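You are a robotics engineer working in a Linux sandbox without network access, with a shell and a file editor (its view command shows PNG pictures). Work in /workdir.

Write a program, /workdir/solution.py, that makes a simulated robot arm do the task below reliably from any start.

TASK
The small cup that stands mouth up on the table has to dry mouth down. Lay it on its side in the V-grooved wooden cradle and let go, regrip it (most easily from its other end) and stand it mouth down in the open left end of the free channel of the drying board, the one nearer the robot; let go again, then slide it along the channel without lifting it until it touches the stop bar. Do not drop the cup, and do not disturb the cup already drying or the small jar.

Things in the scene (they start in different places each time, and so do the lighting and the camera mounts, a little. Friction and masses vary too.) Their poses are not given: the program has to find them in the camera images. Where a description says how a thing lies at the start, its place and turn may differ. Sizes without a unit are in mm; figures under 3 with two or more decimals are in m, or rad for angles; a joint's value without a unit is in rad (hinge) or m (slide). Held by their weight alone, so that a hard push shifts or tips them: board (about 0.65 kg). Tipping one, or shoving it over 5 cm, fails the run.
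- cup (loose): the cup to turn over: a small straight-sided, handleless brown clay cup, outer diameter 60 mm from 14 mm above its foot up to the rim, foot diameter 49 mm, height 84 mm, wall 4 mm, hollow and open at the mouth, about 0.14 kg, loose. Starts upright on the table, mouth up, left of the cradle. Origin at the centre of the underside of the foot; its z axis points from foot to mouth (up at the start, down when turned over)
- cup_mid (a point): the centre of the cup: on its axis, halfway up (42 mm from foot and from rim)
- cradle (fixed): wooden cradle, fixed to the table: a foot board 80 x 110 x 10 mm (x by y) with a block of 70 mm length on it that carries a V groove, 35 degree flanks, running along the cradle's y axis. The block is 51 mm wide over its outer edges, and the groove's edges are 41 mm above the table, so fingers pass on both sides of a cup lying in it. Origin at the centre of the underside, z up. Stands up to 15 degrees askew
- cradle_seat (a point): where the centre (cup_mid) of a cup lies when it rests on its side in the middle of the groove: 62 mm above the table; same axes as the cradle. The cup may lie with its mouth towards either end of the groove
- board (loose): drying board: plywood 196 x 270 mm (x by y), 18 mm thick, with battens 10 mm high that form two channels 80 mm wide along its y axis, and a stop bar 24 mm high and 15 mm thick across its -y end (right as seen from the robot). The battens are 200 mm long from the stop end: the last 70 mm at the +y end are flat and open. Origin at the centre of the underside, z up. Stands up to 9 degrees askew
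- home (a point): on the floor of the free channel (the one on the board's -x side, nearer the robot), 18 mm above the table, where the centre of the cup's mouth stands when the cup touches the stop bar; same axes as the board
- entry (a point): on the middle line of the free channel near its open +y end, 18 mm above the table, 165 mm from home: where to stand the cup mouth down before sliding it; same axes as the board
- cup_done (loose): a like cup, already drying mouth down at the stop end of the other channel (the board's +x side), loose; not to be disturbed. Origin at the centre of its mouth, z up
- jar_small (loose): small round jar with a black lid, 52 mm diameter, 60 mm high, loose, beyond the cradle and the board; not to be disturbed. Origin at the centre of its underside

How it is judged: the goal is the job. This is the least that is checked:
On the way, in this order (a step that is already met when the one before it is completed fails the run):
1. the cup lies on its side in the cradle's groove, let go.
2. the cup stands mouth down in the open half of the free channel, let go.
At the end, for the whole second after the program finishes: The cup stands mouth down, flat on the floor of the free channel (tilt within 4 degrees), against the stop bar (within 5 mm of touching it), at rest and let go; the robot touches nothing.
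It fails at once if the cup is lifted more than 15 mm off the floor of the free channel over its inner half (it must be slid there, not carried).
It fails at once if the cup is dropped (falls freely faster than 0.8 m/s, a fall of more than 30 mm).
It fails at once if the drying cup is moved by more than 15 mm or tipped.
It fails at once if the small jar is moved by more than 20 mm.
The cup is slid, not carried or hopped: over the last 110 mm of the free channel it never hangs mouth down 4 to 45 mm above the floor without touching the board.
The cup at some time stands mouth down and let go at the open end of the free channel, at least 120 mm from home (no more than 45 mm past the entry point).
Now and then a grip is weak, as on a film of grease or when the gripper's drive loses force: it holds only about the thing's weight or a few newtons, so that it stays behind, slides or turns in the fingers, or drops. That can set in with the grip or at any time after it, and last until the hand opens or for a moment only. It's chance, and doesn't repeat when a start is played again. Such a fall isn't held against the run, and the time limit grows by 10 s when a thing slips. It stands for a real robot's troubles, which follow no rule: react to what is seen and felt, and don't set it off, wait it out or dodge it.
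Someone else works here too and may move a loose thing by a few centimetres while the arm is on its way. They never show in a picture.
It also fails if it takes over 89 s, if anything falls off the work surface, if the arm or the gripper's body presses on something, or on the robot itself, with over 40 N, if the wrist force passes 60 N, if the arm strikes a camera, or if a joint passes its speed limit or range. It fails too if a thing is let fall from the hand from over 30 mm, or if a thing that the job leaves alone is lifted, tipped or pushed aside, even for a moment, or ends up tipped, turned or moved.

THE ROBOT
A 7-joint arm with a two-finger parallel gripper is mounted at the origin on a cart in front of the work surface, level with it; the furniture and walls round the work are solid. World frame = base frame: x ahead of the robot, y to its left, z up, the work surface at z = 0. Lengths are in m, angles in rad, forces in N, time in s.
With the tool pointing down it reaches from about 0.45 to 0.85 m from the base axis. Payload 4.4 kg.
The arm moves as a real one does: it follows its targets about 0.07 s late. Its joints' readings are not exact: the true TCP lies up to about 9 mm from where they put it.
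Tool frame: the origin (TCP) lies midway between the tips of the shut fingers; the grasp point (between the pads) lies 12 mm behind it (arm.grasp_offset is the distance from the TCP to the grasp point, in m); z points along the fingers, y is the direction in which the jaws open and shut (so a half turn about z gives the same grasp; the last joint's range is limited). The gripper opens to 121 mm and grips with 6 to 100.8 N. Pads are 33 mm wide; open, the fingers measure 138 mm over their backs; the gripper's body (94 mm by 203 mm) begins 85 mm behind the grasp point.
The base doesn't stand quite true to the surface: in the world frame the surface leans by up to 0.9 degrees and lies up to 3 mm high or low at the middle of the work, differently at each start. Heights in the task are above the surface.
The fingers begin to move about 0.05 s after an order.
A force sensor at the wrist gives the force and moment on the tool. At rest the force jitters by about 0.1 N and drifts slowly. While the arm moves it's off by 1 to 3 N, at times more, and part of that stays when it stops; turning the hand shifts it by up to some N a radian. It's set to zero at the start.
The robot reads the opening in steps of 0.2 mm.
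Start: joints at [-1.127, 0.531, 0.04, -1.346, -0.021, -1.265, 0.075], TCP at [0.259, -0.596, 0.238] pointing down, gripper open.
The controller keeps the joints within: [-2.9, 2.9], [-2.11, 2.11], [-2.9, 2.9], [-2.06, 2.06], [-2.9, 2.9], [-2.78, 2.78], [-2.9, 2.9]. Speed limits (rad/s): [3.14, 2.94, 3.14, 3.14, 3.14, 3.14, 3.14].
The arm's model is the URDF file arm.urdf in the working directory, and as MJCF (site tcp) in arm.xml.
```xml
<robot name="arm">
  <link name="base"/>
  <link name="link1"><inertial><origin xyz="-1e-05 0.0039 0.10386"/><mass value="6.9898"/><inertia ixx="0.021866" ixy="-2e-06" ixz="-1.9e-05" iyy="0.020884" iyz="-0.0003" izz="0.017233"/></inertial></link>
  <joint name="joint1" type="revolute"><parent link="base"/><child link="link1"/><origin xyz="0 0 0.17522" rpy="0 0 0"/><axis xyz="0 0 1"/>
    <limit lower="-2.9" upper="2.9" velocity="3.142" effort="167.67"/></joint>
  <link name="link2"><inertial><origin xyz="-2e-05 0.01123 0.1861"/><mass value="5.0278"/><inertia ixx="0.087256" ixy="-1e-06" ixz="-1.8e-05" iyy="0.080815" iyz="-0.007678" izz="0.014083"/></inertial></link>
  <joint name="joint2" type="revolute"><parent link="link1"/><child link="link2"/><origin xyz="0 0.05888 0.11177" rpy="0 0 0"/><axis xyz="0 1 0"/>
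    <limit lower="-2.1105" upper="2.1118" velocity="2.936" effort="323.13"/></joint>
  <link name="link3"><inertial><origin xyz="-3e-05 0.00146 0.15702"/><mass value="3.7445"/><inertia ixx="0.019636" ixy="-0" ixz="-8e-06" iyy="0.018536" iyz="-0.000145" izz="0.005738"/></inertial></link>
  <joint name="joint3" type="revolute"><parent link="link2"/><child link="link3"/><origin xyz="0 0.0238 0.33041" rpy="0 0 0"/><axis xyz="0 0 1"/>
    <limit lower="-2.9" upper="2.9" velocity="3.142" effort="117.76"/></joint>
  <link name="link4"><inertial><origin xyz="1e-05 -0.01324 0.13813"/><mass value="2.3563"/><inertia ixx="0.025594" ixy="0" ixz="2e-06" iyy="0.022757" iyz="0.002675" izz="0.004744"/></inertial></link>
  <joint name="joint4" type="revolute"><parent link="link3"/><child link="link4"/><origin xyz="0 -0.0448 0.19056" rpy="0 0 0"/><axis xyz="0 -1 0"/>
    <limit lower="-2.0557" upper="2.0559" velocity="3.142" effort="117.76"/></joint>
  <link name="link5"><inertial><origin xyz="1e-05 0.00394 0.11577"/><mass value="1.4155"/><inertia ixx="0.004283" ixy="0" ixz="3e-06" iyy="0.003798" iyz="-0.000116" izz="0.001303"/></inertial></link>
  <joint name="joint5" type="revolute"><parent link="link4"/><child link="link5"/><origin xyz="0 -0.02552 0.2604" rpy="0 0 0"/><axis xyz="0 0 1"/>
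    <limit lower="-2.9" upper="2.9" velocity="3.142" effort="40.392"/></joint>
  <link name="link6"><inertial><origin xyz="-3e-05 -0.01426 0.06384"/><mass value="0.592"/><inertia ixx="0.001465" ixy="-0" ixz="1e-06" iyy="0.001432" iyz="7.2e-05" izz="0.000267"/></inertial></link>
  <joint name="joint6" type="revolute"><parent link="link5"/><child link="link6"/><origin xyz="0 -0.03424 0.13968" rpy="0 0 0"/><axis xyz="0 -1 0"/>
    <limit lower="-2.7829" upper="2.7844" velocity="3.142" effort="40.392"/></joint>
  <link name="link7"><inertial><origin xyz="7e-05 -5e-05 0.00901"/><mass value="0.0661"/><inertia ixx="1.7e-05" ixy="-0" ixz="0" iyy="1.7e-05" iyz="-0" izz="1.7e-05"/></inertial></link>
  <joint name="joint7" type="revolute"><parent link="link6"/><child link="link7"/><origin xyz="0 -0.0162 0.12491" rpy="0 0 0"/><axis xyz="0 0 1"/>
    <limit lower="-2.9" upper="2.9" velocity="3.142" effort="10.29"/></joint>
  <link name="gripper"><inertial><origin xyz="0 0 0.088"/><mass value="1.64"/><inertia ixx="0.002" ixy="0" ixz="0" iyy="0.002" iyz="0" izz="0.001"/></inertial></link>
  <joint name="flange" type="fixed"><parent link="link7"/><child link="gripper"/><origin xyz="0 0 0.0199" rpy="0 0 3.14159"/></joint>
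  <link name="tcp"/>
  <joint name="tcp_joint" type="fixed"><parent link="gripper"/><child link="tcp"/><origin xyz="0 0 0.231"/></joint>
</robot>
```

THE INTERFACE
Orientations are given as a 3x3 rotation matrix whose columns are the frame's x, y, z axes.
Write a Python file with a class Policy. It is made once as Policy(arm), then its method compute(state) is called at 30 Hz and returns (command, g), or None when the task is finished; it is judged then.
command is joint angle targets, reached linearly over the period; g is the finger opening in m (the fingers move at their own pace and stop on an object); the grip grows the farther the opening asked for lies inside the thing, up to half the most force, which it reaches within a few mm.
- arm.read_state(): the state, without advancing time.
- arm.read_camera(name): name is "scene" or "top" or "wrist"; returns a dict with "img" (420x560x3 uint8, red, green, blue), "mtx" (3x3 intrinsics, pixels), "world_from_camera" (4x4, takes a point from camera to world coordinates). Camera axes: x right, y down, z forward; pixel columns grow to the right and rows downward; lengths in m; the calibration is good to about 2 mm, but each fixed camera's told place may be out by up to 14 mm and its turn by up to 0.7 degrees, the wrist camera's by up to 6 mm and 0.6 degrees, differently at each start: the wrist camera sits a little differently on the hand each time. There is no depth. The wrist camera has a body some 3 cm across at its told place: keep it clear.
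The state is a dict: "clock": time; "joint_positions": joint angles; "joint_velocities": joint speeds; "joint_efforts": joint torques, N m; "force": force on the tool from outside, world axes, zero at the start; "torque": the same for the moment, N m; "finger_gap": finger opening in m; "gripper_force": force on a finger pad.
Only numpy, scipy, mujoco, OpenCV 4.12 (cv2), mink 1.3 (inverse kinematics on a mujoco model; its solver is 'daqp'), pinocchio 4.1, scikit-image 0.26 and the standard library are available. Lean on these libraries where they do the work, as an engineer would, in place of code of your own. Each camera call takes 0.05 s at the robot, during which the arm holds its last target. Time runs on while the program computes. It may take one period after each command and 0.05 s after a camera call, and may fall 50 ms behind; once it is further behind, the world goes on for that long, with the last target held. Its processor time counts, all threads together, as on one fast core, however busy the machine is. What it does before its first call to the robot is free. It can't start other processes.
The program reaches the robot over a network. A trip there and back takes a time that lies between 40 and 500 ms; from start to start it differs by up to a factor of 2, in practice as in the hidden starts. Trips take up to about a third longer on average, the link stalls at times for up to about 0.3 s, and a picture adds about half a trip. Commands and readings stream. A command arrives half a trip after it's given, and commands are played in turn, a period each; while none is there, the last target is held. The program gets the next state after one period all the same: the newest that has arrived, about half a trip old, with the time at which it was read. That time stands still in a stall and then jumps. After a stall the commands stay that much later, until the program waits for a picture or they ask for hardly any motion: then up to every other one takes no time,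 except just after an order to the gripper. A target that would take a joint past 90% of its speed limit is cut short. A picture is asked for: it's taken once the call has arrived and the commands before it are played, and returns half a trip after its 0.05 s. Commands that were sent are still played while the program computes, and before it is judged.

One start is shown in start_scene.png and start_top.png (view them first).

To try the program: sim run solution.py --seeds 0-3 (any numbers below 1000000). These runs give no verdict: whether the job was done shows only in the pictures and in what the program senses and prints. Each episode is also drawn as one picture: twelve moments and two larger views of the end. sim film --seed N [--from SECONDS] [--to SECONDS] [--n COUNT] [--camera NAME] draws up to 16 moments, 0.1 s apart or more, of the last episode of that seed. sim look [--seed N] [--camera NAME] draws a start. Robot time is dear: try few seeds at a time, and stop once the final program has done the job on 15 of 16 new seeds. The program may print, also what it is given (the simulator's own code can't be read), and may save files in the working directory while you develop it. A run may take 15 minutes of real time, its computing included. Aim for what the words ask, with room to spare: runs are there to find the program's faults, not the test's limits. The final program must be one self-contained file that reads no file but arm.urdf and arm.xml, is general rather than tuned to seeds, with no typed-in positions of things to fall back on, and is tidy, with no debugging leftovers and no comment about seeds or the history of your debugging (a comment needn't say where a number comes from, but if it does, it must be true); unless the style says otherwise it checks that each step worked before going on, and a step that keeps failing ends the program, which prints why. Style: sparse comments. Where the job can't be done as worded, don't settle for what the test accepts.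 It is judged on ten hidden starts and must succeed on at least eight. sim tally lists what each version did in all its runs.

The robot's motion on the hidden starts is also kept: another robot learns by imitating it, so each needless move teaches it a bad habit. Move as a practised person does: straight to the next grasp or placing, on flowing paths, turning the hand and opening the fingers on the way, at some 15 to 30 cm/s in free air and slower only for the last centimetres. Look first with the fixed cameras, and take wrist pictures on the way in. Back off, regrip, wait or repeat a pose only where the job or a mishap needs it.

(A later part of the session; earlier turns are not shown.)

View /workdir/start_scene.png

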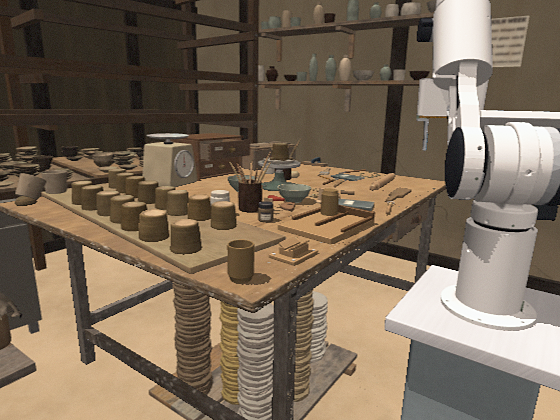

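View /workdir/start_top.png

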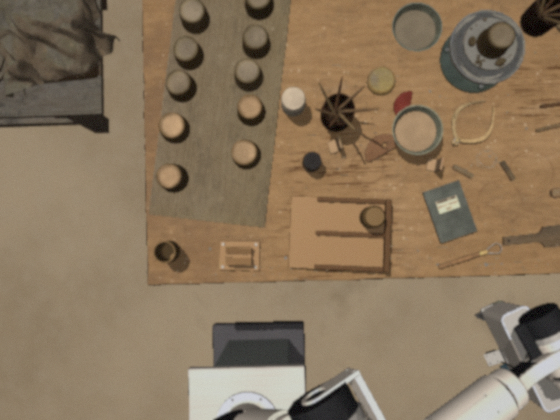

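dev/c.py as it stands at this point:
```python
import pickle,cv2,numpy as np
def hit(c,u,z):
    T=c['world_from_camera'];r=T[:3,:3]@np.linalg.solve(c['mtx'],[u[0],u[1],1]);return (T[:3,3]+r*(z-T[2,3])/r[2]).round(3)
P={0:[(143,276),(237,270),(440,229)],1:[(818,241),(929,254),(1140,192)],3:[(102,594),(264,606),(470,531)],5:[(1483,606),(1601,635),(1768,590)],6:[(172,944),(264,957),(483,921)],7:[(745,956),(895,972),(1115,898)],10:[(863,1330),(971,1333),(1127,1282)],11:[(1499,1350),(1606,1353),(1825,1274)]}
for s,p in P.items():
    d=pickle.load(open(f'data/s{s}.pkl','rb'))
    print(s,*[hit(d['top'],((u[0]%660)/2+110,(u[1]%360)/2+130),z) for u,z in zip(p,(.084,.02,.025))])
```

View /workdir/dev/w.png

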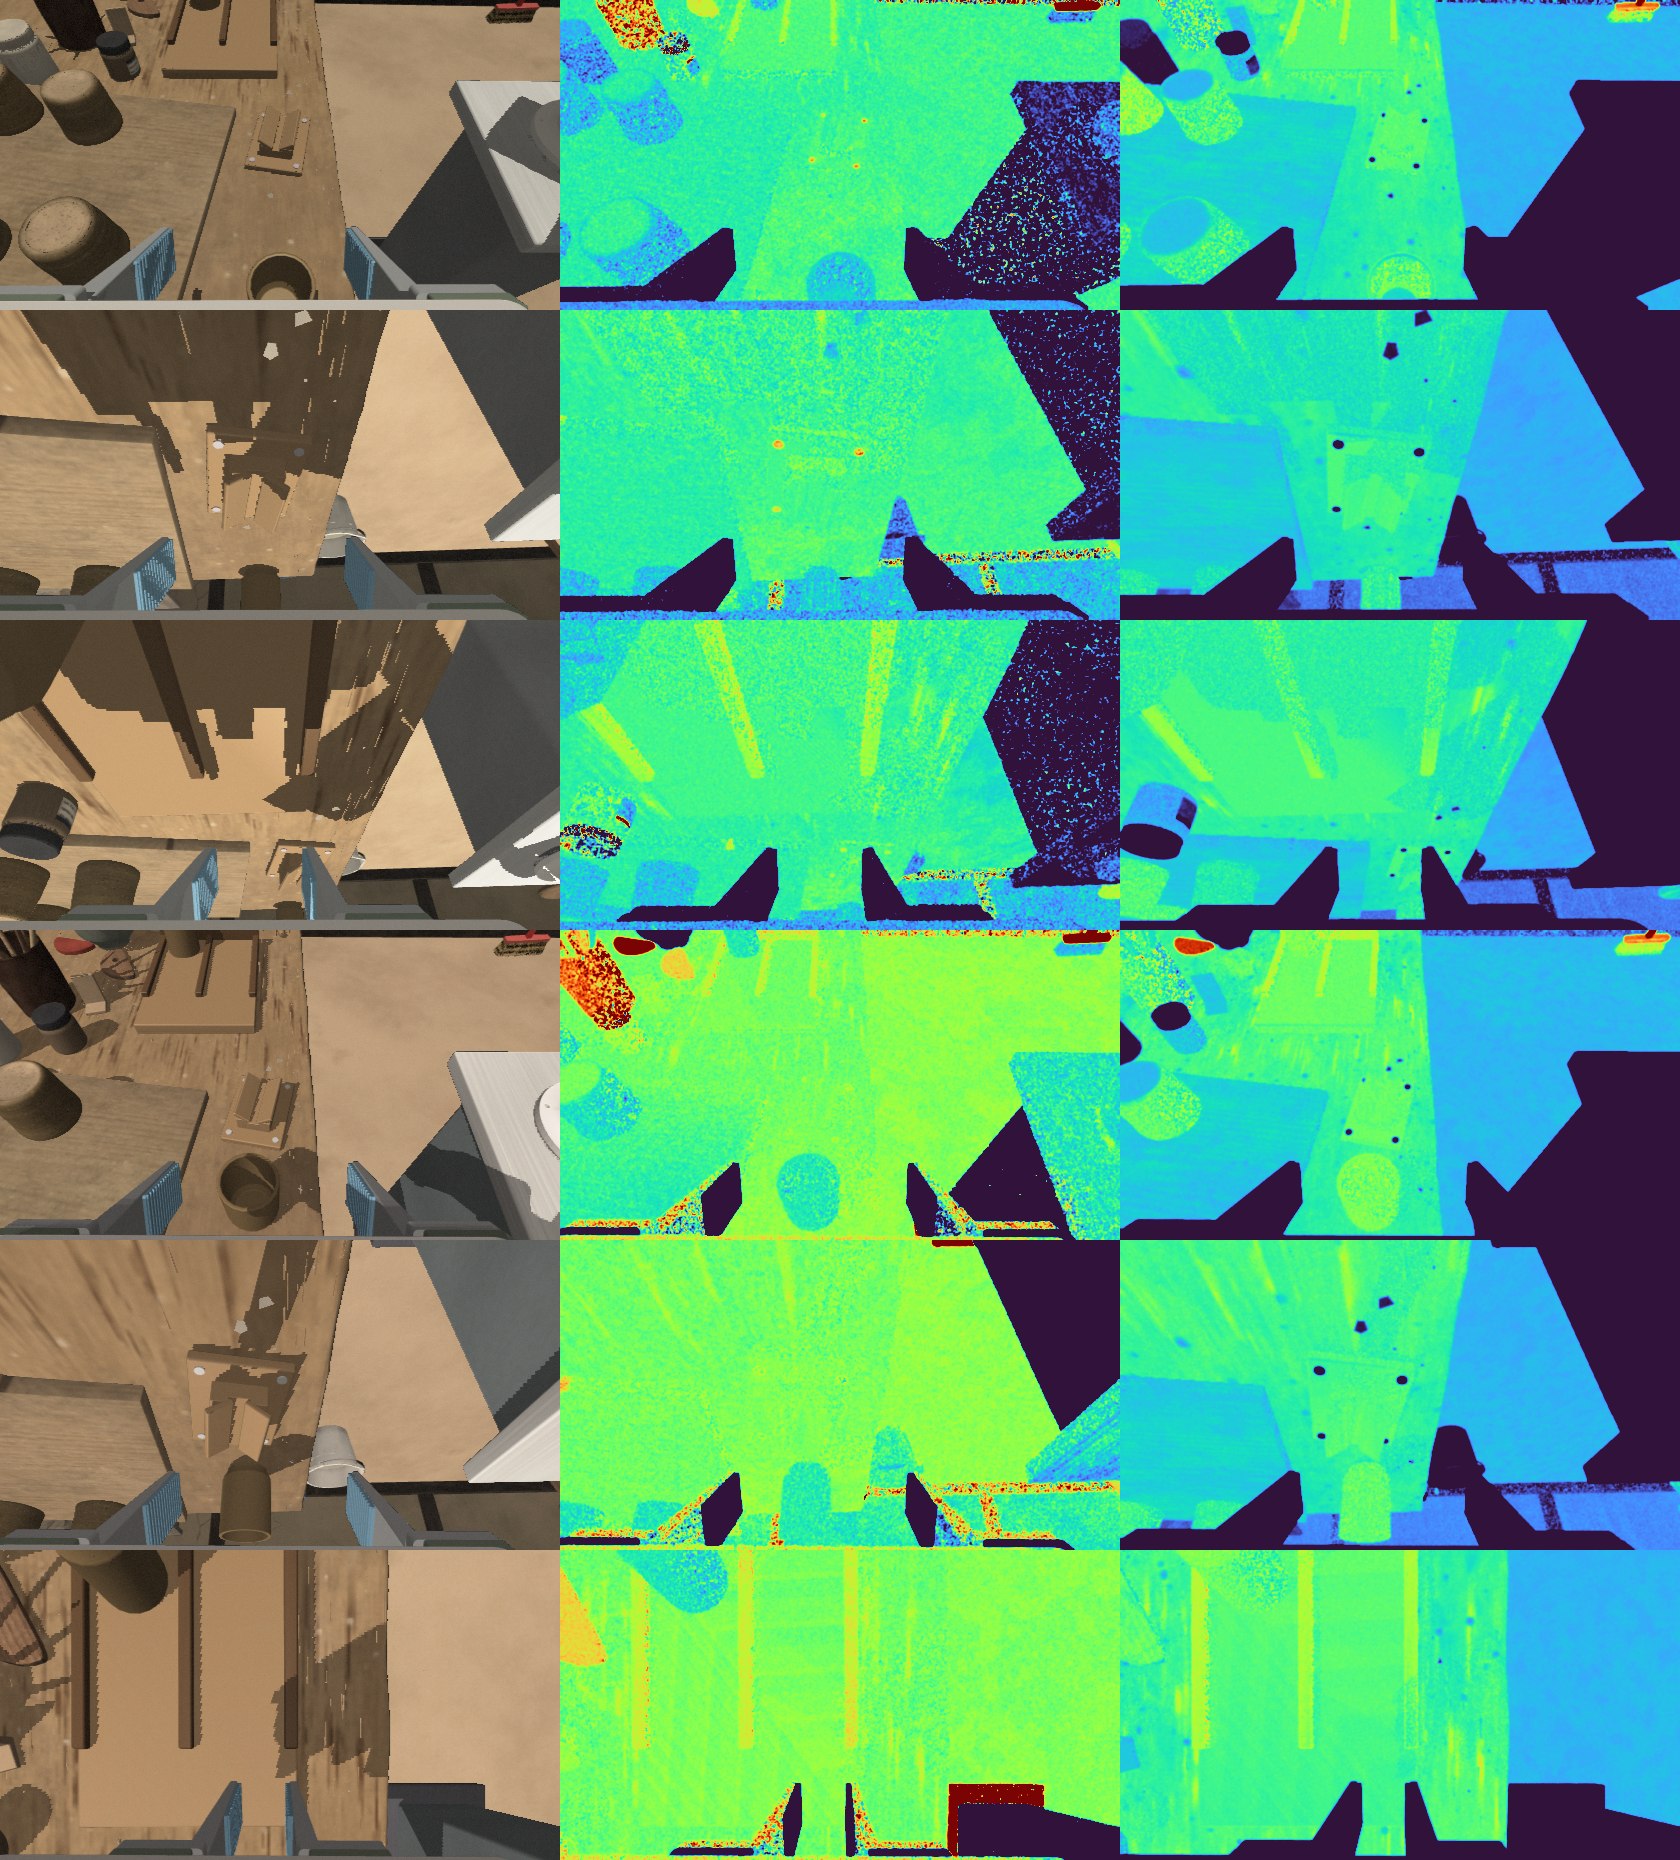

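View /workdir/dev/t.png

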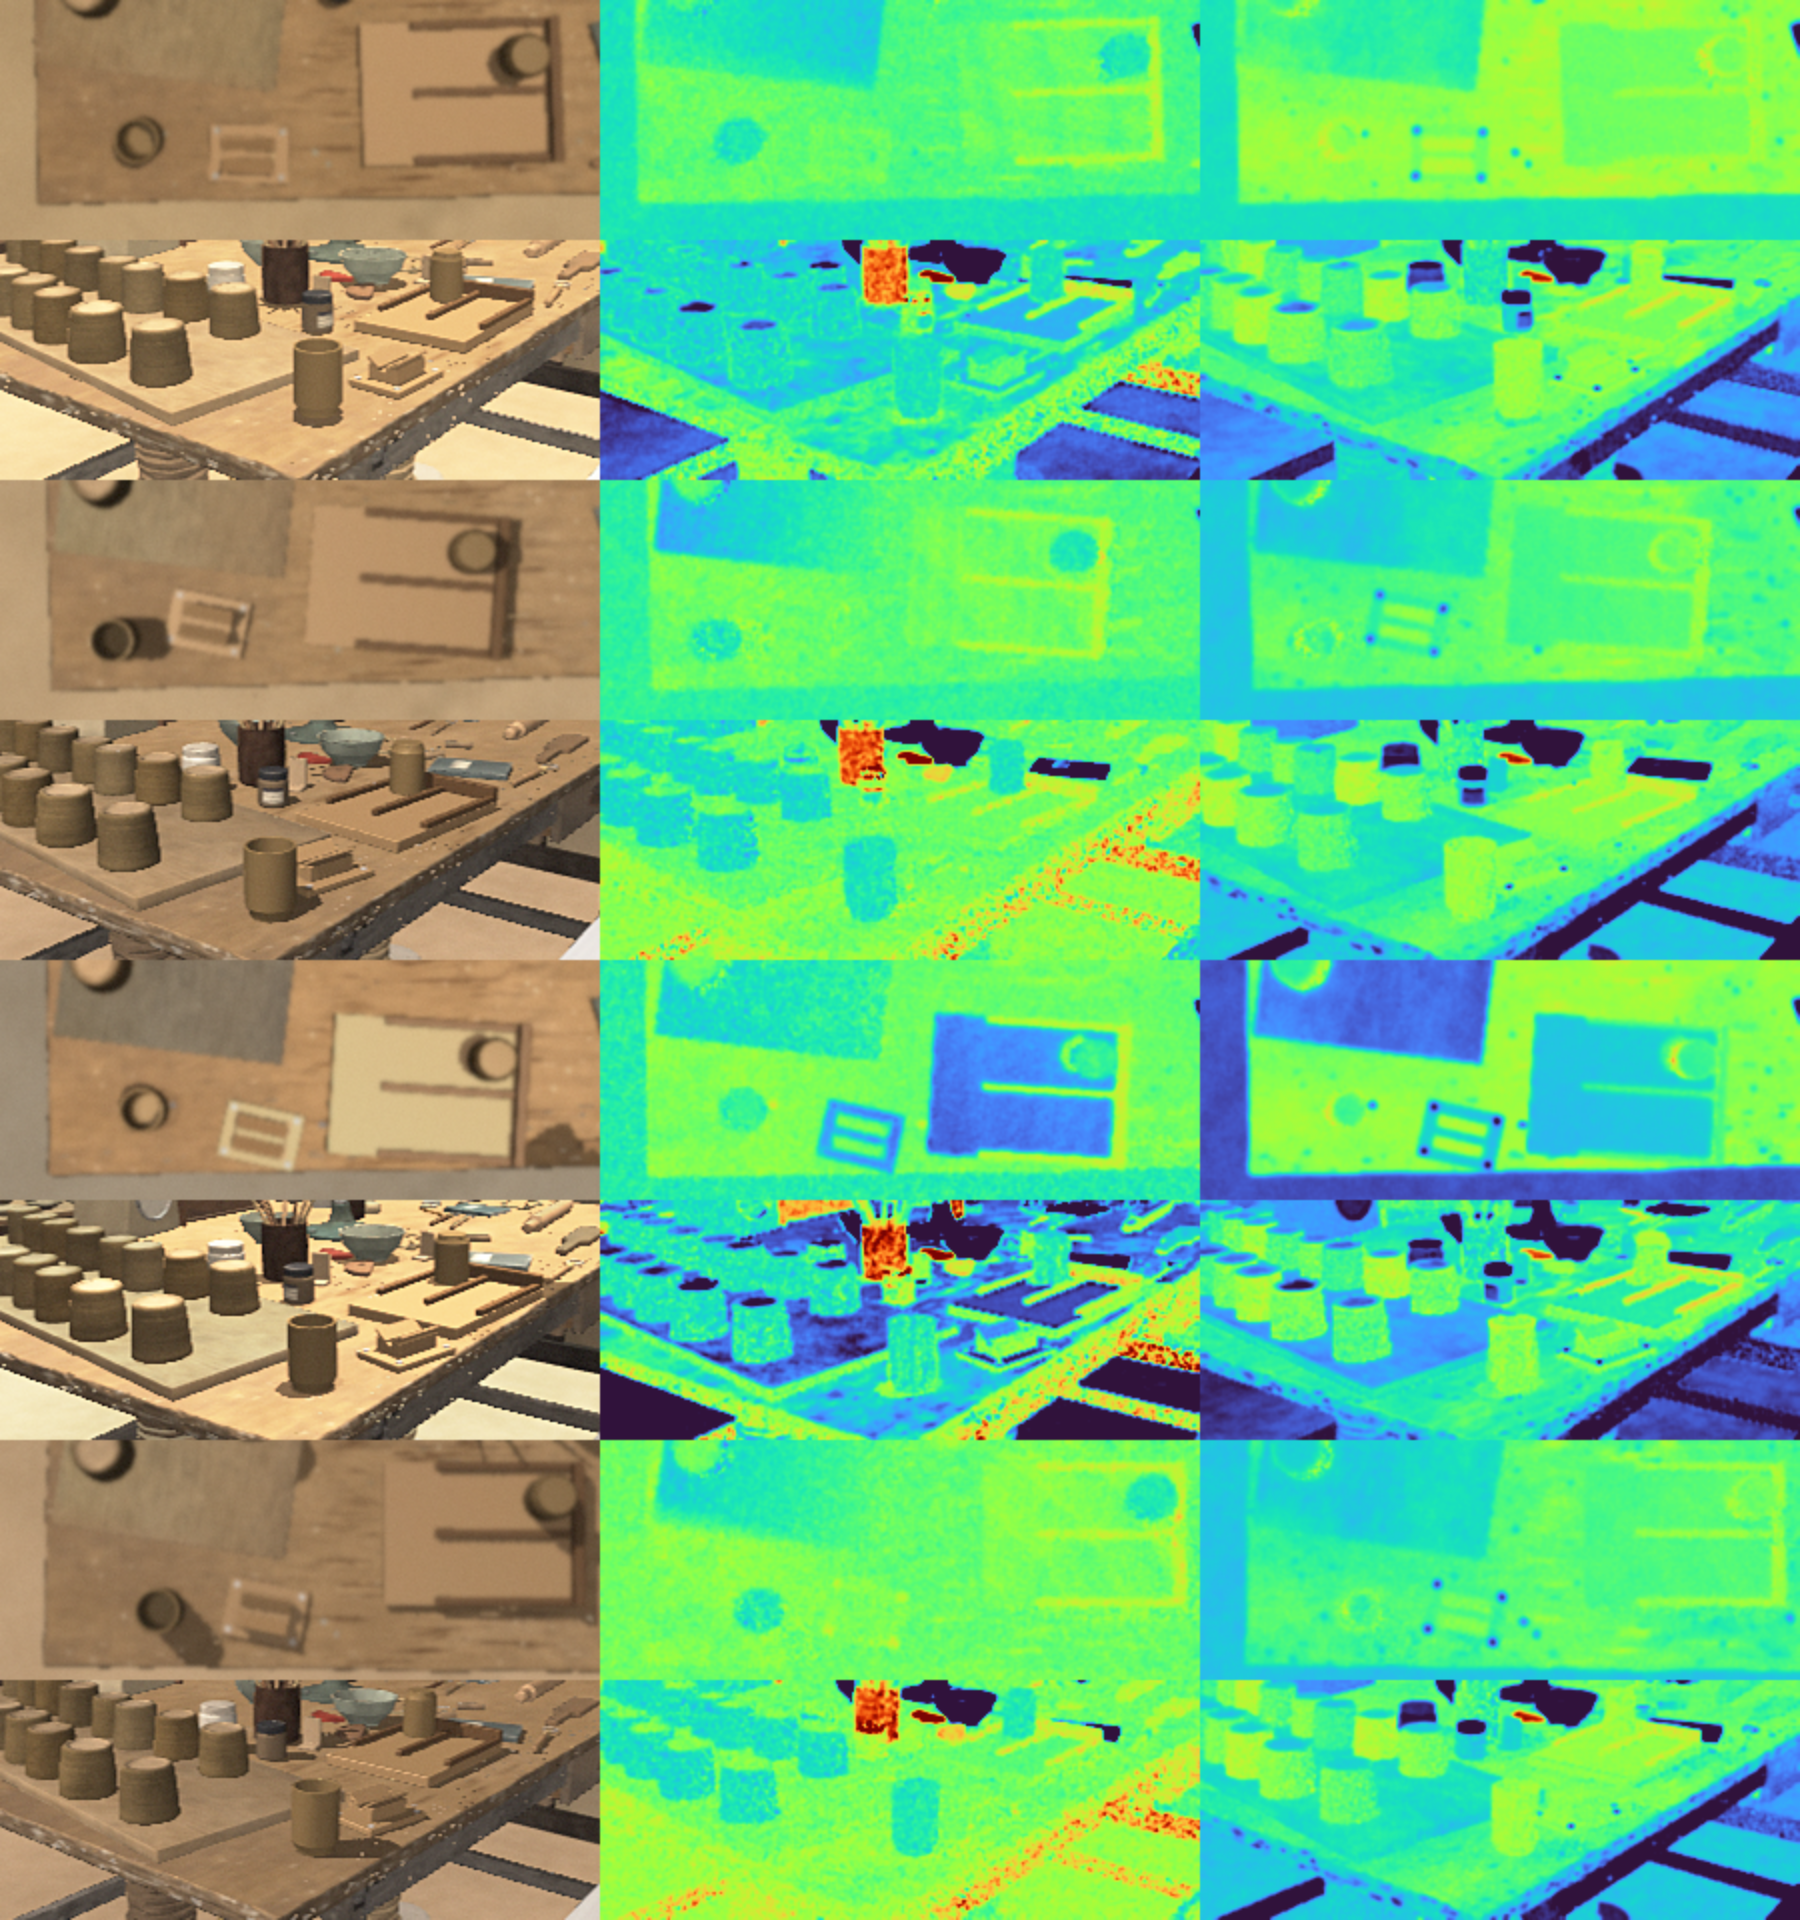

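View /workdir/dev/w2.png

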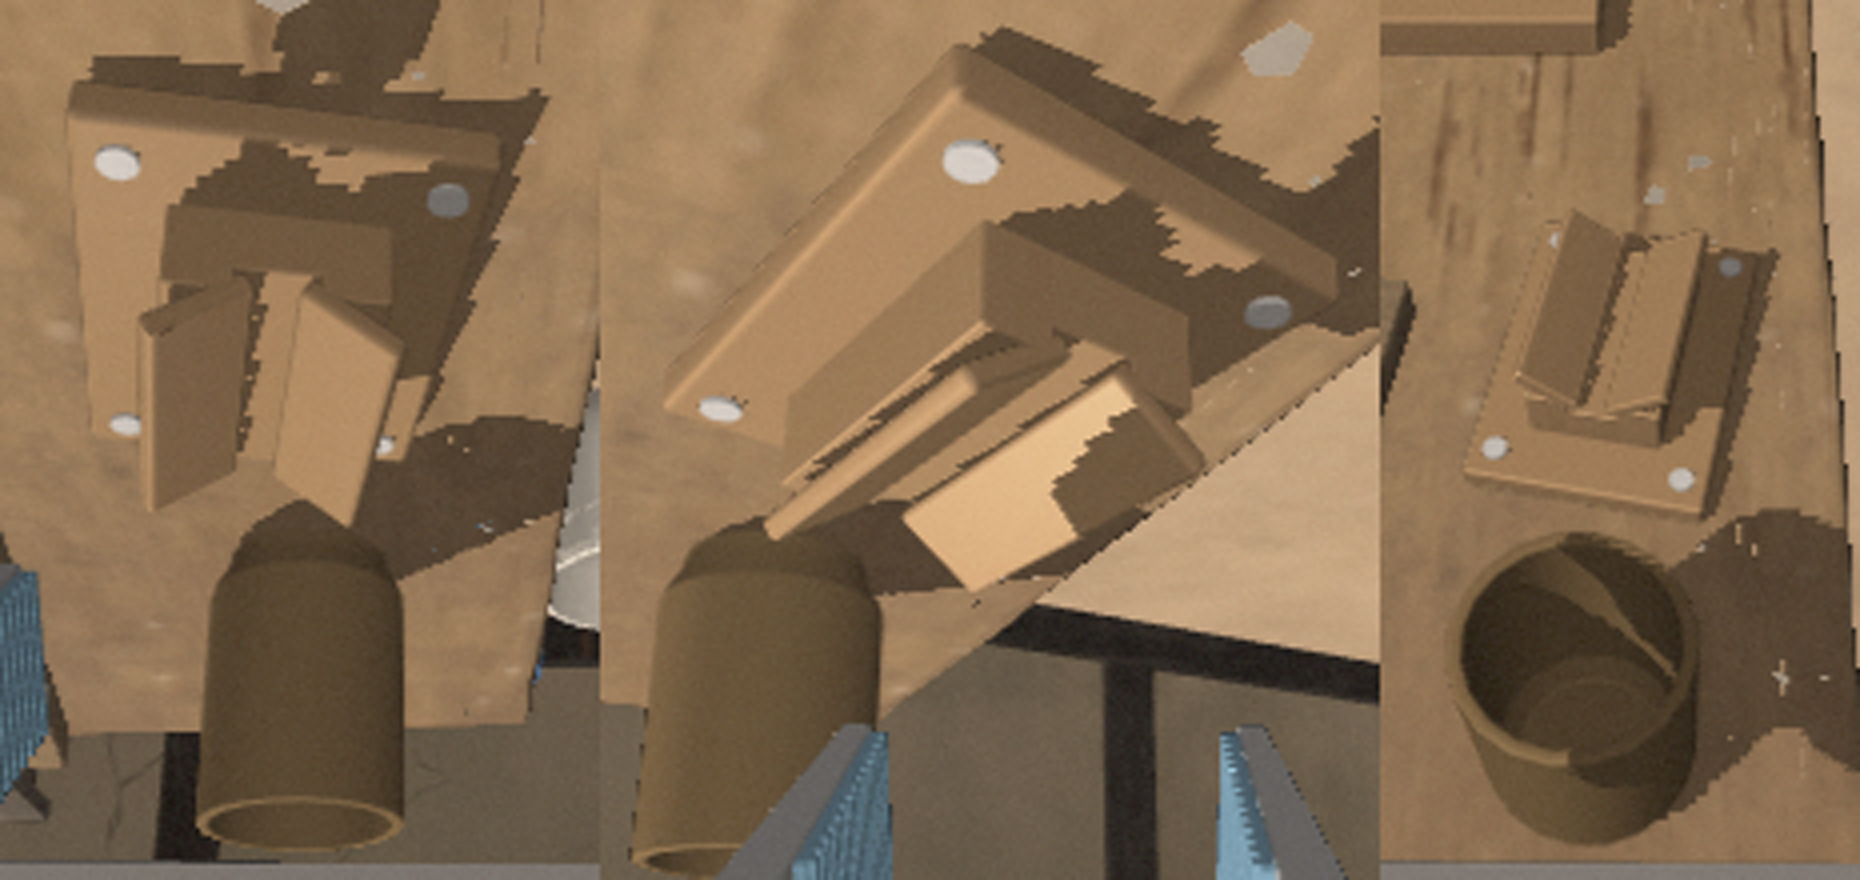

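```bash
cd /workdir; cat > dev/vis.py <<'E'
"""Turn a cup over by way of the cradle and slide it home on the drying board."""
import itertools
import os
from collections import deque, namedtuple

import cv2
import mink
import mujoco
import numpy as np
from scipy.interpolate import BPoly
from scipy.spatial.transform import Rotation

cv2.setNumThreads(1)

DT = 1 / 30
DEG = np.pi / 180
UP = np.array([0.0, 0.0, 1.0])

CUP_RADIUS, CUP_HALF = 0.030, 0.042
UPRIGHT, LYING, INVERTED = 0.0, -np.pi / 2, -np.pi
SEAT = np.array([0.0, 0.0, 0.062])
HOME = np.array([-0.046, -0.090, 0.018])
ENTRY = HOME + [0.0, 0.165, 0.0]


# ---------------------------------------------------------------- geometry

def frame(position, yaw=0.0, pitch=0.0):
    """A pose whose z axis is tipped by pitch towards +y and then turned by yaw."""
    pose = np.eye(4)
    pose[:3, :3] = Rotation.from_euler("ZX", [yaw, -pitch]).as_matrix()
    pose[:3, 3] = position
    return pose


def apply(pose, points):
    return np.asarray(points) @ pose[:3, :3].T + pose[:3, 3]


def local(pose, points):
    return (np.asarray(points) - pose[:3, 3]) @ pose[:3, :3]


def yaw_of(pose):
    return np.arctan2(pose[1, 0], pose[0, 0])


def pitch_of(pose):
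    return wrap(np.arctan2(-pose[2, 1], pose[2, 2]), LYING)


def wrap(angle, centre=0.0):
    return (angle - centre + np.pi) % (2 * np.pi) - np.pi + centre


def box(xs, ys, zs):
    return np.array(list(itertools.product(xs, ys, zs)))


def ring(radius, centre, count=48):
    angle = np.arange(count) * 2 * np.pi / count
    return radius * np.c_[np.cos(angle), np.sin(angle), np.zeros(count)] + centre


# A shape is a set of convex parts of one colour. The cup's origin is its centre.
Shape = namedtuple("Shape", "colour parts")
CUP = Shape("clay", [np.vstack([ring(0.0245, [0, 0, -CUP_HALF]),
                                ring(CUP_RADIUS, [0, 0, 0.014 - CUP_HALF]),
                                ring(CUP_RADIUS, [0, 0, CUP_HALF])])])
BATTENS = Shape("batten", [box((x - 0.006, x + 0.006), (-0.120, 0.065), (0.018, 0.028))
                           for x in (-0.092, 0.0, 0.092)]
                + [box((-0.098, 0.098), (-0.135, -0.120), (0.018, 0.042))])
SCREWS = Shape("steel", [ring(0.004, [x, y, 0.0105], 16)
                         for x in (-0.031, 0.031) for y in (-0.046, 0.046)])
BLOCK = np.vstack([box((-0.021, 0.021), (-0.035, 0.035), (0.010,)),
                   box((-0.0255, 0.0255), (-0.035, 0.035), (0.036, 0.041))])
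DRYING_CUP = apply(frame([0.046, -0.090, 0.060], 0.0, INVERTED), 1.15 * CUP.parts[0])


def pads(gap):
    return Shape("pad", [box((-0.0156, 0.0156), (s * gap / 2, s * (gap / 2 + 0.0024)), (-0.059, -0.0028))
                         for s in (-1, 1)])


def gripper_parts(gap):
    """What of the gripper blocks the wrist camera's view, in the tool frame."""
    parts = [box((-0.02, 0.0165), (-0.2, 0.2), (-0.085, -0.074))]
    for s in (-1, 1):
        parts.append(np.vstack([box((-0.0165, 0.0165), (s * gap / 2, s * (gap / 2 + back)), (z,))
                                for back, z in ((0.008, -0.001), (0.016, -0.074))]))
    return parts


# ------------------------------------------------------------------ vision

Fit = namedtuple("Fit", "pose support edges")


def ramp(value, low, high):
    return np.clip((value - low) / (high - low), 0, 1).astype(np.float32)


def fill(mask, pixels):
    hull = cv2.convexHull(np.round(np.clip(pixels, -2e4, 2e4) * 16).astype(np.int32))
    return cv2.fillConvexPoly(mask, hull, 1, shift=4)


class View:
    """One picture, split into colour maps that shadows hardly change."""

    def __init__(self, shot, pose):
        self.mtx, self.pose = shot["mtx"], pose
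        self.size = shot["img"].shape[:2]
        self.blockers = []
        red, green, blue = cv2.split(cv2.LUT(shot["img"], np.log(np.arange(1, 257, dtype=np.float32))))
        self.warmth = red - blue
        hue = (red - green) / (np.abs(self.warmth) + 0.02)
        # Over-exposed wood turns yellow, like the clay.
        self.glare = red > np.percentile(red[::3, ::3], 99.8) - 0.12
        warmth, sparse_hue = self.warmth[::3, ::3], hue[::3, ::3]
        wood = (warmth > 0.75 * np.percentile(warmth, 95)) & ~self.glare[::3, ::3]
        self.wood_warmth = np.median(warmth[wood])
        self.hue = hue - np.median(sparse_hue[wood])
        self.maps = {}

    def colour(self, name):
        if name not in self.maps:
            warmth = self.warmth / self.wood_warmth
            if name == "clay":
                self.maps[name] = ramp(-self.hue, 0.02, 0.08) * ramp(warmth, 0.65, 0.85) * ~self.glare
            elif name == "batten":
                self.maps[name] = ramp(self.hue, 0.01, 0.06) * ramp(warmth, 0.5, 0.7)
            elif name == "steel":
                self.maps[name] = ramp(-warmth, -1.0, -0.1)
            else:
                body = np.median(self.warmth[-80::4, ::4])
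                self.maps[name] = ramp(body - self.warmth, 0.1, 0.3)
        return self.maps[name]

    def project(self, points):
        ray = local(self.pose, points) @ self.mtx.T
        return ray[..., :2] / np.maximum(ray[..., 2:], 0.01)

    def on_level(self, pixel, height):
        ray = self.pose[:3, :3] @ np.linalg.solve(self.mtx, [*pixel, 1.0])
        return self.pose[:3, 3] + ray * (height - self.pose[2, 3]) / ray[2]

    def hidden(self, blockers):
        mask = np.zeros(self.size, np.uint8)
        for part in [*self.blockers, *blockers]:
            fill(mask, self.project(part))
        mask[[0, -1]] = mask[:, [0, -1]] = 1
        return cv2.dilate(mask, np.ones((7, 7), np.uint8))

    def search(self, shape, poses, reach, blockers=()):
        """Shift each pose level, by up to reach (x, y), to where it matches best; best first."""
        margin = 500
        evidence = (self.colour(shape.colour) - 0.4) * (1 - self.hidden(blockers))
        evidence = cv2.copyMakeBorder(evidence, *[margin] * 4, cv2.BORDER_CONSTANT, value=0)
        last = np.array(self.size[::-1])
        found = []
        for pose in poses:
            parts = [apply(pose, part) for part in shape.parts]
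            anchor = np.vstack(parts).mean(0)
            outlines = [self.project(part) for part in parts]
            low = np.clip(np.vstack(outlines).min(0) - 8, -100, last).astype(int)
            high = np.clip(np.vstack(outlines).max(0) + 8, low + 1, last + 100).astype(int)
            inside = np.zeros((high - low)[::-1], np.uint8)
            for outline in outlines:
                fill(inside, outline - low)
            around = cv2.dilate(inside, np.ones((3, 3), np.uint8), iterations=2 + int(inside.sum() ** 0.5 / 20)) - inside
            template = np.float32(inside / max(inside.sum(), 1) - around / max(around.sum(), 1))
            corners = anchor + box((-reach[0], reach[0]), (-reach[1], reach[1]), (0,))
            shifts = np.clip(self.project(corners) - self.project(anchor), -390, 390)
            first, final = np.floor(shifts.min(0)).astype(int), np.ceil(shifts.max(0)).astype(int)
            (x0, y0), (x1, y1) = low + first + margin, high + final + margin
            score = cv2.matchTemplate(evidence[y0:y1, x0:x1], template, cv2.TM_CCORR)
            _, best, _, where = cv2.minMaxLoc(score, fill(np.zeros(score.shape, np.uint8), shifts - first))
            moved = pose.copy()
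            moved[:3, 3] += self.on_level(self.project(anchor) + first + where, anchor[2]) - anchor
            found.append((best, moved))
        return sorted(found, key=lambda item: -item[0])

    def outline(self, shape, pose, hidden):
        """Visible points of the shape's silhouette, in the world, and their outward image normals."""
        parts = [apply(pose, part) for part in shape.parts]
        pixels = [self.project(part) for part in parts]
        points, normals = [], []
        for i, (part, pixel) in enumerate(zip(parts, pixels)):
            loop = cv2.convexHull(pixel.astype(np.float32), returnPoints=False).ravel()
            loop = np.r_[loop, loop[0]]
            side = np.diff(pixel[loop], axis=0)
            length = np.linalg.norm(side, axis=1)
            # Short sides get more than their share: they fix a batten lengthwise.
            share = np.r_[0, np.cumsum(np.minimum(length / 2, 1.6 * np.sqrt(length)))]
            along = np.interp(np.linspace(0.3, share[-1] - 0.3, max(10, int(share[-1]))), share, np.arange(len(loop)))
            k = along.astype(int)
            point = part[loop[k]] + (along - k)[:, None] * (part[loop[k + 1]] - part[loop[k]])
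            normal = side[k, ::-1] * [1, -1] / length[k, None]
            covered = hidden.copy()
            for other in pixels[:i] + pixels[i + 1:]:
                fill(covered, other)
            keep = np.ones(len(point), bool)
            for step in (-1, 1, 4):
                x, y = np.clip(np.round(self.project(point) + step * normal), 0, np.array(self.size[::-1]) - 1).astype(int).T
                keep &= covered[y, x] == 0
            points.append(point[keep])
            normals.append(normal[keep])
        return np.vstack(points), np.vstack(normals)

    def edges(self, colour, pixels, normals, span):
        """Offset (pixels) and contrast of the colour's edge along each normal."""
        steps = np.arange(-span - 3, span + 3.1, 0.5)
        line = pixels[:, None] + steps[:, None] * normals[:, None]
        tangent = (normals[:, ::-1] * [1, -1])[:, None]
        profile = sum(cv2.remap(self.colour(colour), np.float32(line + k * tangent), None, cv2.INTER_LINEAR,
                                borderMode=cv2.BORDER_REPLICATE) for k in (-1, 0, 1)) / 3
        half = np.array([1, 2, 3, 4, 5, 5]) / 20
        contrast = cv2.filter2D(profile, -1, np.r_[half, 0, -half[::-1]][None])[:, 6:-6]
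        steps = steps[6:-6]
        k = 1 + np.argmax((contrast * (1 - 0.4 * (steps / span) ** 2))[:, 1:-1], axis=1)
        before, peak, after = (contrast[np.arange(len(k)), k + j] for j in (-1, 0, 1))
        fraction = np.clip((after - before) / np.maximum(2 * (2 * peak - before - after), 1e-6), -1, 1)
        return steps[k] + 0.5 * fraction, peak

    def refine(self, shape, pose, slack, axes=np.eye(3), blockers=(), spans=(10, 6, 4, 3, 3), faint=0.25):
        """Fit the silhouette to the picture. slack: expected error along and about the given axes."""
        hidden, slack = self.hidden(blockers), np.asarray(slack)
        pose, total = pose.copy(), np.zeros(6)
        for span in spans:
            points, normals = self.outline(shape, pose, hidden)
            if len(points) < 8:
                return Fit(pose, 0.0, 0)
            pixels = self.project(points)
            offset, contrast = self.edges(shape.colour, pixels, normals, span)
            motions = [*axes.T, *(np.cross(axis, points - pose[:3, 3]) for axis in axes.T)]
            jacobian = slack * np.column_stack([((self.project(points + 1e-5 * motion) - pixels) * normals).sum(1) / 1e-5
                                                for motion in motions])
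            misfit = offset
            for scale in (span / 2, span / 4, span / 4):
                weight = ramp(contrast, faint / 2, 2 * faint) / (1 + (misfit / scale) ** 2)
                step = np.linalg.solve(jacobian.T * weight @ jacobian + np.eye(6), jacobian.T @ (weight * offset) - total)
                misfit = offset - jacobian @ step
            total += step
            shift, turn = (slack * step).reshape(2, 3) @ axes.T
            pose[:3, 3] += shift
            pose[:3, :3] = Rotation.from_rotvec(turn).as_matrix() @ pose[:3, :3]
        agree = (contrast > faint) & (np.abs(misfit) < 1.3)
        return Fit(pose, agree.mean(), agree.sum())


def survey(top):
    """Rough poses of the board, the cradle and the cup from the top camera."""
    def find(name, shape, poses, reach, least, turn):
        score, pose = top.search(shape, poses, reach)[0]
        print(name, round(score,2), end=' ')
        return top.refine(shape, pose, [0.005, 0.005, 0, 0, 0, turn], spans=(3, 3), faint=0.1).pose

    board = find("board", BATTENS, [frame([0.6, 0, 0], a * DEG) for a in range(-12, 13, 3)], (0.25, 0.6), 0.1, 0.03)
    left = board[1, 3] + 0.18
    cradle = find("cradle", SCREWS, [frame([board[0, 3] - 0.04, left + 0.17, 0], a * DEG) for a in range(-18, 19, 3)],
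                  (0.13, 0.17), 0.05, 0.03)
    cup = find("cup", CUP, [frame(cradle[:3, 3] + [0, 0.22, CUP_HALF])], (0.12, 0.15), 0.2, 0)
    return board, cradle, cup
E
cat > dev/t1.py <<'E'
import sys,pickle,time;sys.path.insert(0,'dev')
from vis import *
np.set_printoptions(precision=3,suppress=True,linewidth=150)
def draw(I,v,shape,pose,k,off=(0,0),bl=()):
    p,n=v.outline(shape,pose,v.hidden(bl))
    for u in v.project(p): cv2.circle(I,tuple(((u-off+.5)*k).astype(int).tolist()),1,(0,255,0),-1)
if __name__=='__main__':
  A=[];S=[]
  for s in range(24):
    d=pickle.load(open(f'data/s{s}.pkl','rb'));t=time.process_time()
    v=View(d['top'],d['top']['world_from_camera']);b,c,u=survey(v)
    print(s,b[:2,3],round(yaw_of(b)/DEG,1),c[:2,3],round(yaw_of(c)/DEG,1),u[:2,3],round(time.process_time()-t,3))
    P=np.array([v.refine(Shape('steel',[p]),c,[.01,.01,0,0,0,0],spans=(3,3,3),faint=.1).pose[:3,3]+c[:3,:3]@p.mean(0) for p in SCREWS.parts]);S.append(np.abs(local(c,P)).mean(0))
    I=cv2.resize(d['top']['img'][170:310,110:440],None,fx=1.5,fy=1.5)
    for sh,p in((BATTENS,b),(SCREWS,c),(CUP,u)):draw(I,v,sh,p,1.5,(110,170))
    A.append(I)
  print(np.mean(S,0)*1000,np.std(S,0)*1000)
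  cv2.imwrite('dev/t.png',np.vstack([np.hstack(A[i:i+4]) for i in range(0,24,4)])[...,::-1])
E
python dev/t1.py
```

View /workdir/dev/t.png

```text
board 0.45 cradle 0.4 cup 0.24 0 [ 0.509 -0.239] -9.1 [0.454 0.041] 6.2 [0.448 0.16 ] 0.053
board 0.47 cradle 0.35 cup 0.12 1 [ 0.515 -0.295] 0.7 [ 0.435 -0.006] -2.8 [0.457 0.138] 0.041
board 0.41 cradle 0.35 cup 0.22 2 [ 0.532 -0.231] -6.2 [0.481 0.052] -14.1 [0.608 0.215] 0.041
board 0.47 cradle 0.34 cup 0.23 3 [ 0.563 -0.303] 0.2 [ 0.462 -0.015] -9.6 [0.477 0.2  ] 0.043
board 0.46 cradle 0.41 cup 0.2 4 [ 0.535 -0.25 ] -0.8 [0.451 0.009] -9.8 [0.487 0.17 ] 0.043
board 0.39 cradle 0.35 cup 0.15 5 [ 0.491 -0.262] -5.5 [ 0.432 -0.029] -13.0 [0.476 0.121] 0.042
board 0.42 cradle 0.4 cup 0.15 6 [ 0.53  -0.328] 6.0 [ 0.469 -0.025] -5.2 [0.485 0.097] 0.041
board 0.44 cradle 0.32 cup 0.22 7 [ 0.554 -0.295] -3.3 [0.457 0.006] 9.6 [0.482 0.2  ] 0.041
board 0.34 cradle 0.41 cup 0.12 8 [ 0.496 -0.243] -4.6 [0.467 0.023] -3.7 [0.482 0.142] 0.04
board 0.48 cradle 0.35 cup 0.21 9 [ 0.505 -0.292] -7.7 [0.476 0.015] 12.0 [0.475 0.176] 0.04
board 0.43 cradle 0.36 cup 0.15 10 [ 0.515 -0.302] -3.1 [ 0.452 -0.083] 9.7 [0.461 0.06 ] 0.039
board 0.41 cradle 0.42 cup 0.25 11 [ 0.549 -0.334] 0.2 [ 0.439 -0.038] -11.2 [0.442 0.095] 0.04
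board 0.53 cradle 0.43 cup 0.24 12 [ 0.553 -0.246] 0.3 [ 0.456 -0.015] -11.9 [0.476 0.204] 0.04
board 0.43 cradle 0.39 cup 0.19 13 [ 0.559 -0.258] 5.4 [0.448 0.022] -15.0 [0.48  0.149] 0.041
board 0.45 cradle 0.4 cup 0.22 14 [ 0.509 -0.257] -7.2 [0.445 0.012] 6.5 [0.433 0.201] 0.045
board 0.28 cradle 0.36 cup 0.13 15 [ 0.506 -0.314] 6.0 [ 0.442 -0.094] -5.3 [0.414 0.174] 0.041
board 0.45 cradle 0.37 cup 0.27 16 [ 0.487 -0.332] 3.4 [ 0.451 -0.113] 10.0 [0.44  0.188] 0.041
board 0.36 cradle 0.31 cup 0.18 17 [ 0.514 -0.274] 1.8 [0.419 0.016] 3.2 [0.411 0.176] 0.041
board 0.42 cradle 0.36 cup 0.24 18 [ 0.524 -0.312] 4.0 [ 0.477 -0.018] 2.4 [0.477 0.22 ] 0.043
board 0.46 cradle 0.35 cup 0.19 19 [ 0.537 -0.266] -0.8 [ 0.47  -0.004] 2.2 [0.598 0.223] 0.04
board 0.28 cradle 0.41 cup 0.25 20 [ 0.536 -0.338] -3.8 [ 0.449 -0.097] 14.8 [0.491 0.174] 0.04
board 0.45 cradle 0.38 cup 0.19 21 [ 0.56  -0.259] 2.9 [0.47  0.042] -11.7 [0.44  0.188] 0.041
board 0.46 cradle 0.45 cup 0.2 22 [ 0.501 -0.255] -8.1 [0.459 0.051] 9.3 [0.434 0.216] 0.04
board 0.38 cradle 0.34 cup 0.24 23 [ 0.529 -0.262] -3.4 [0.457 0.038] -9.0 [0.469 0.213] 0.041
[31.194 45.28  10.5  ] [0.206 0.23  0.   ]
```

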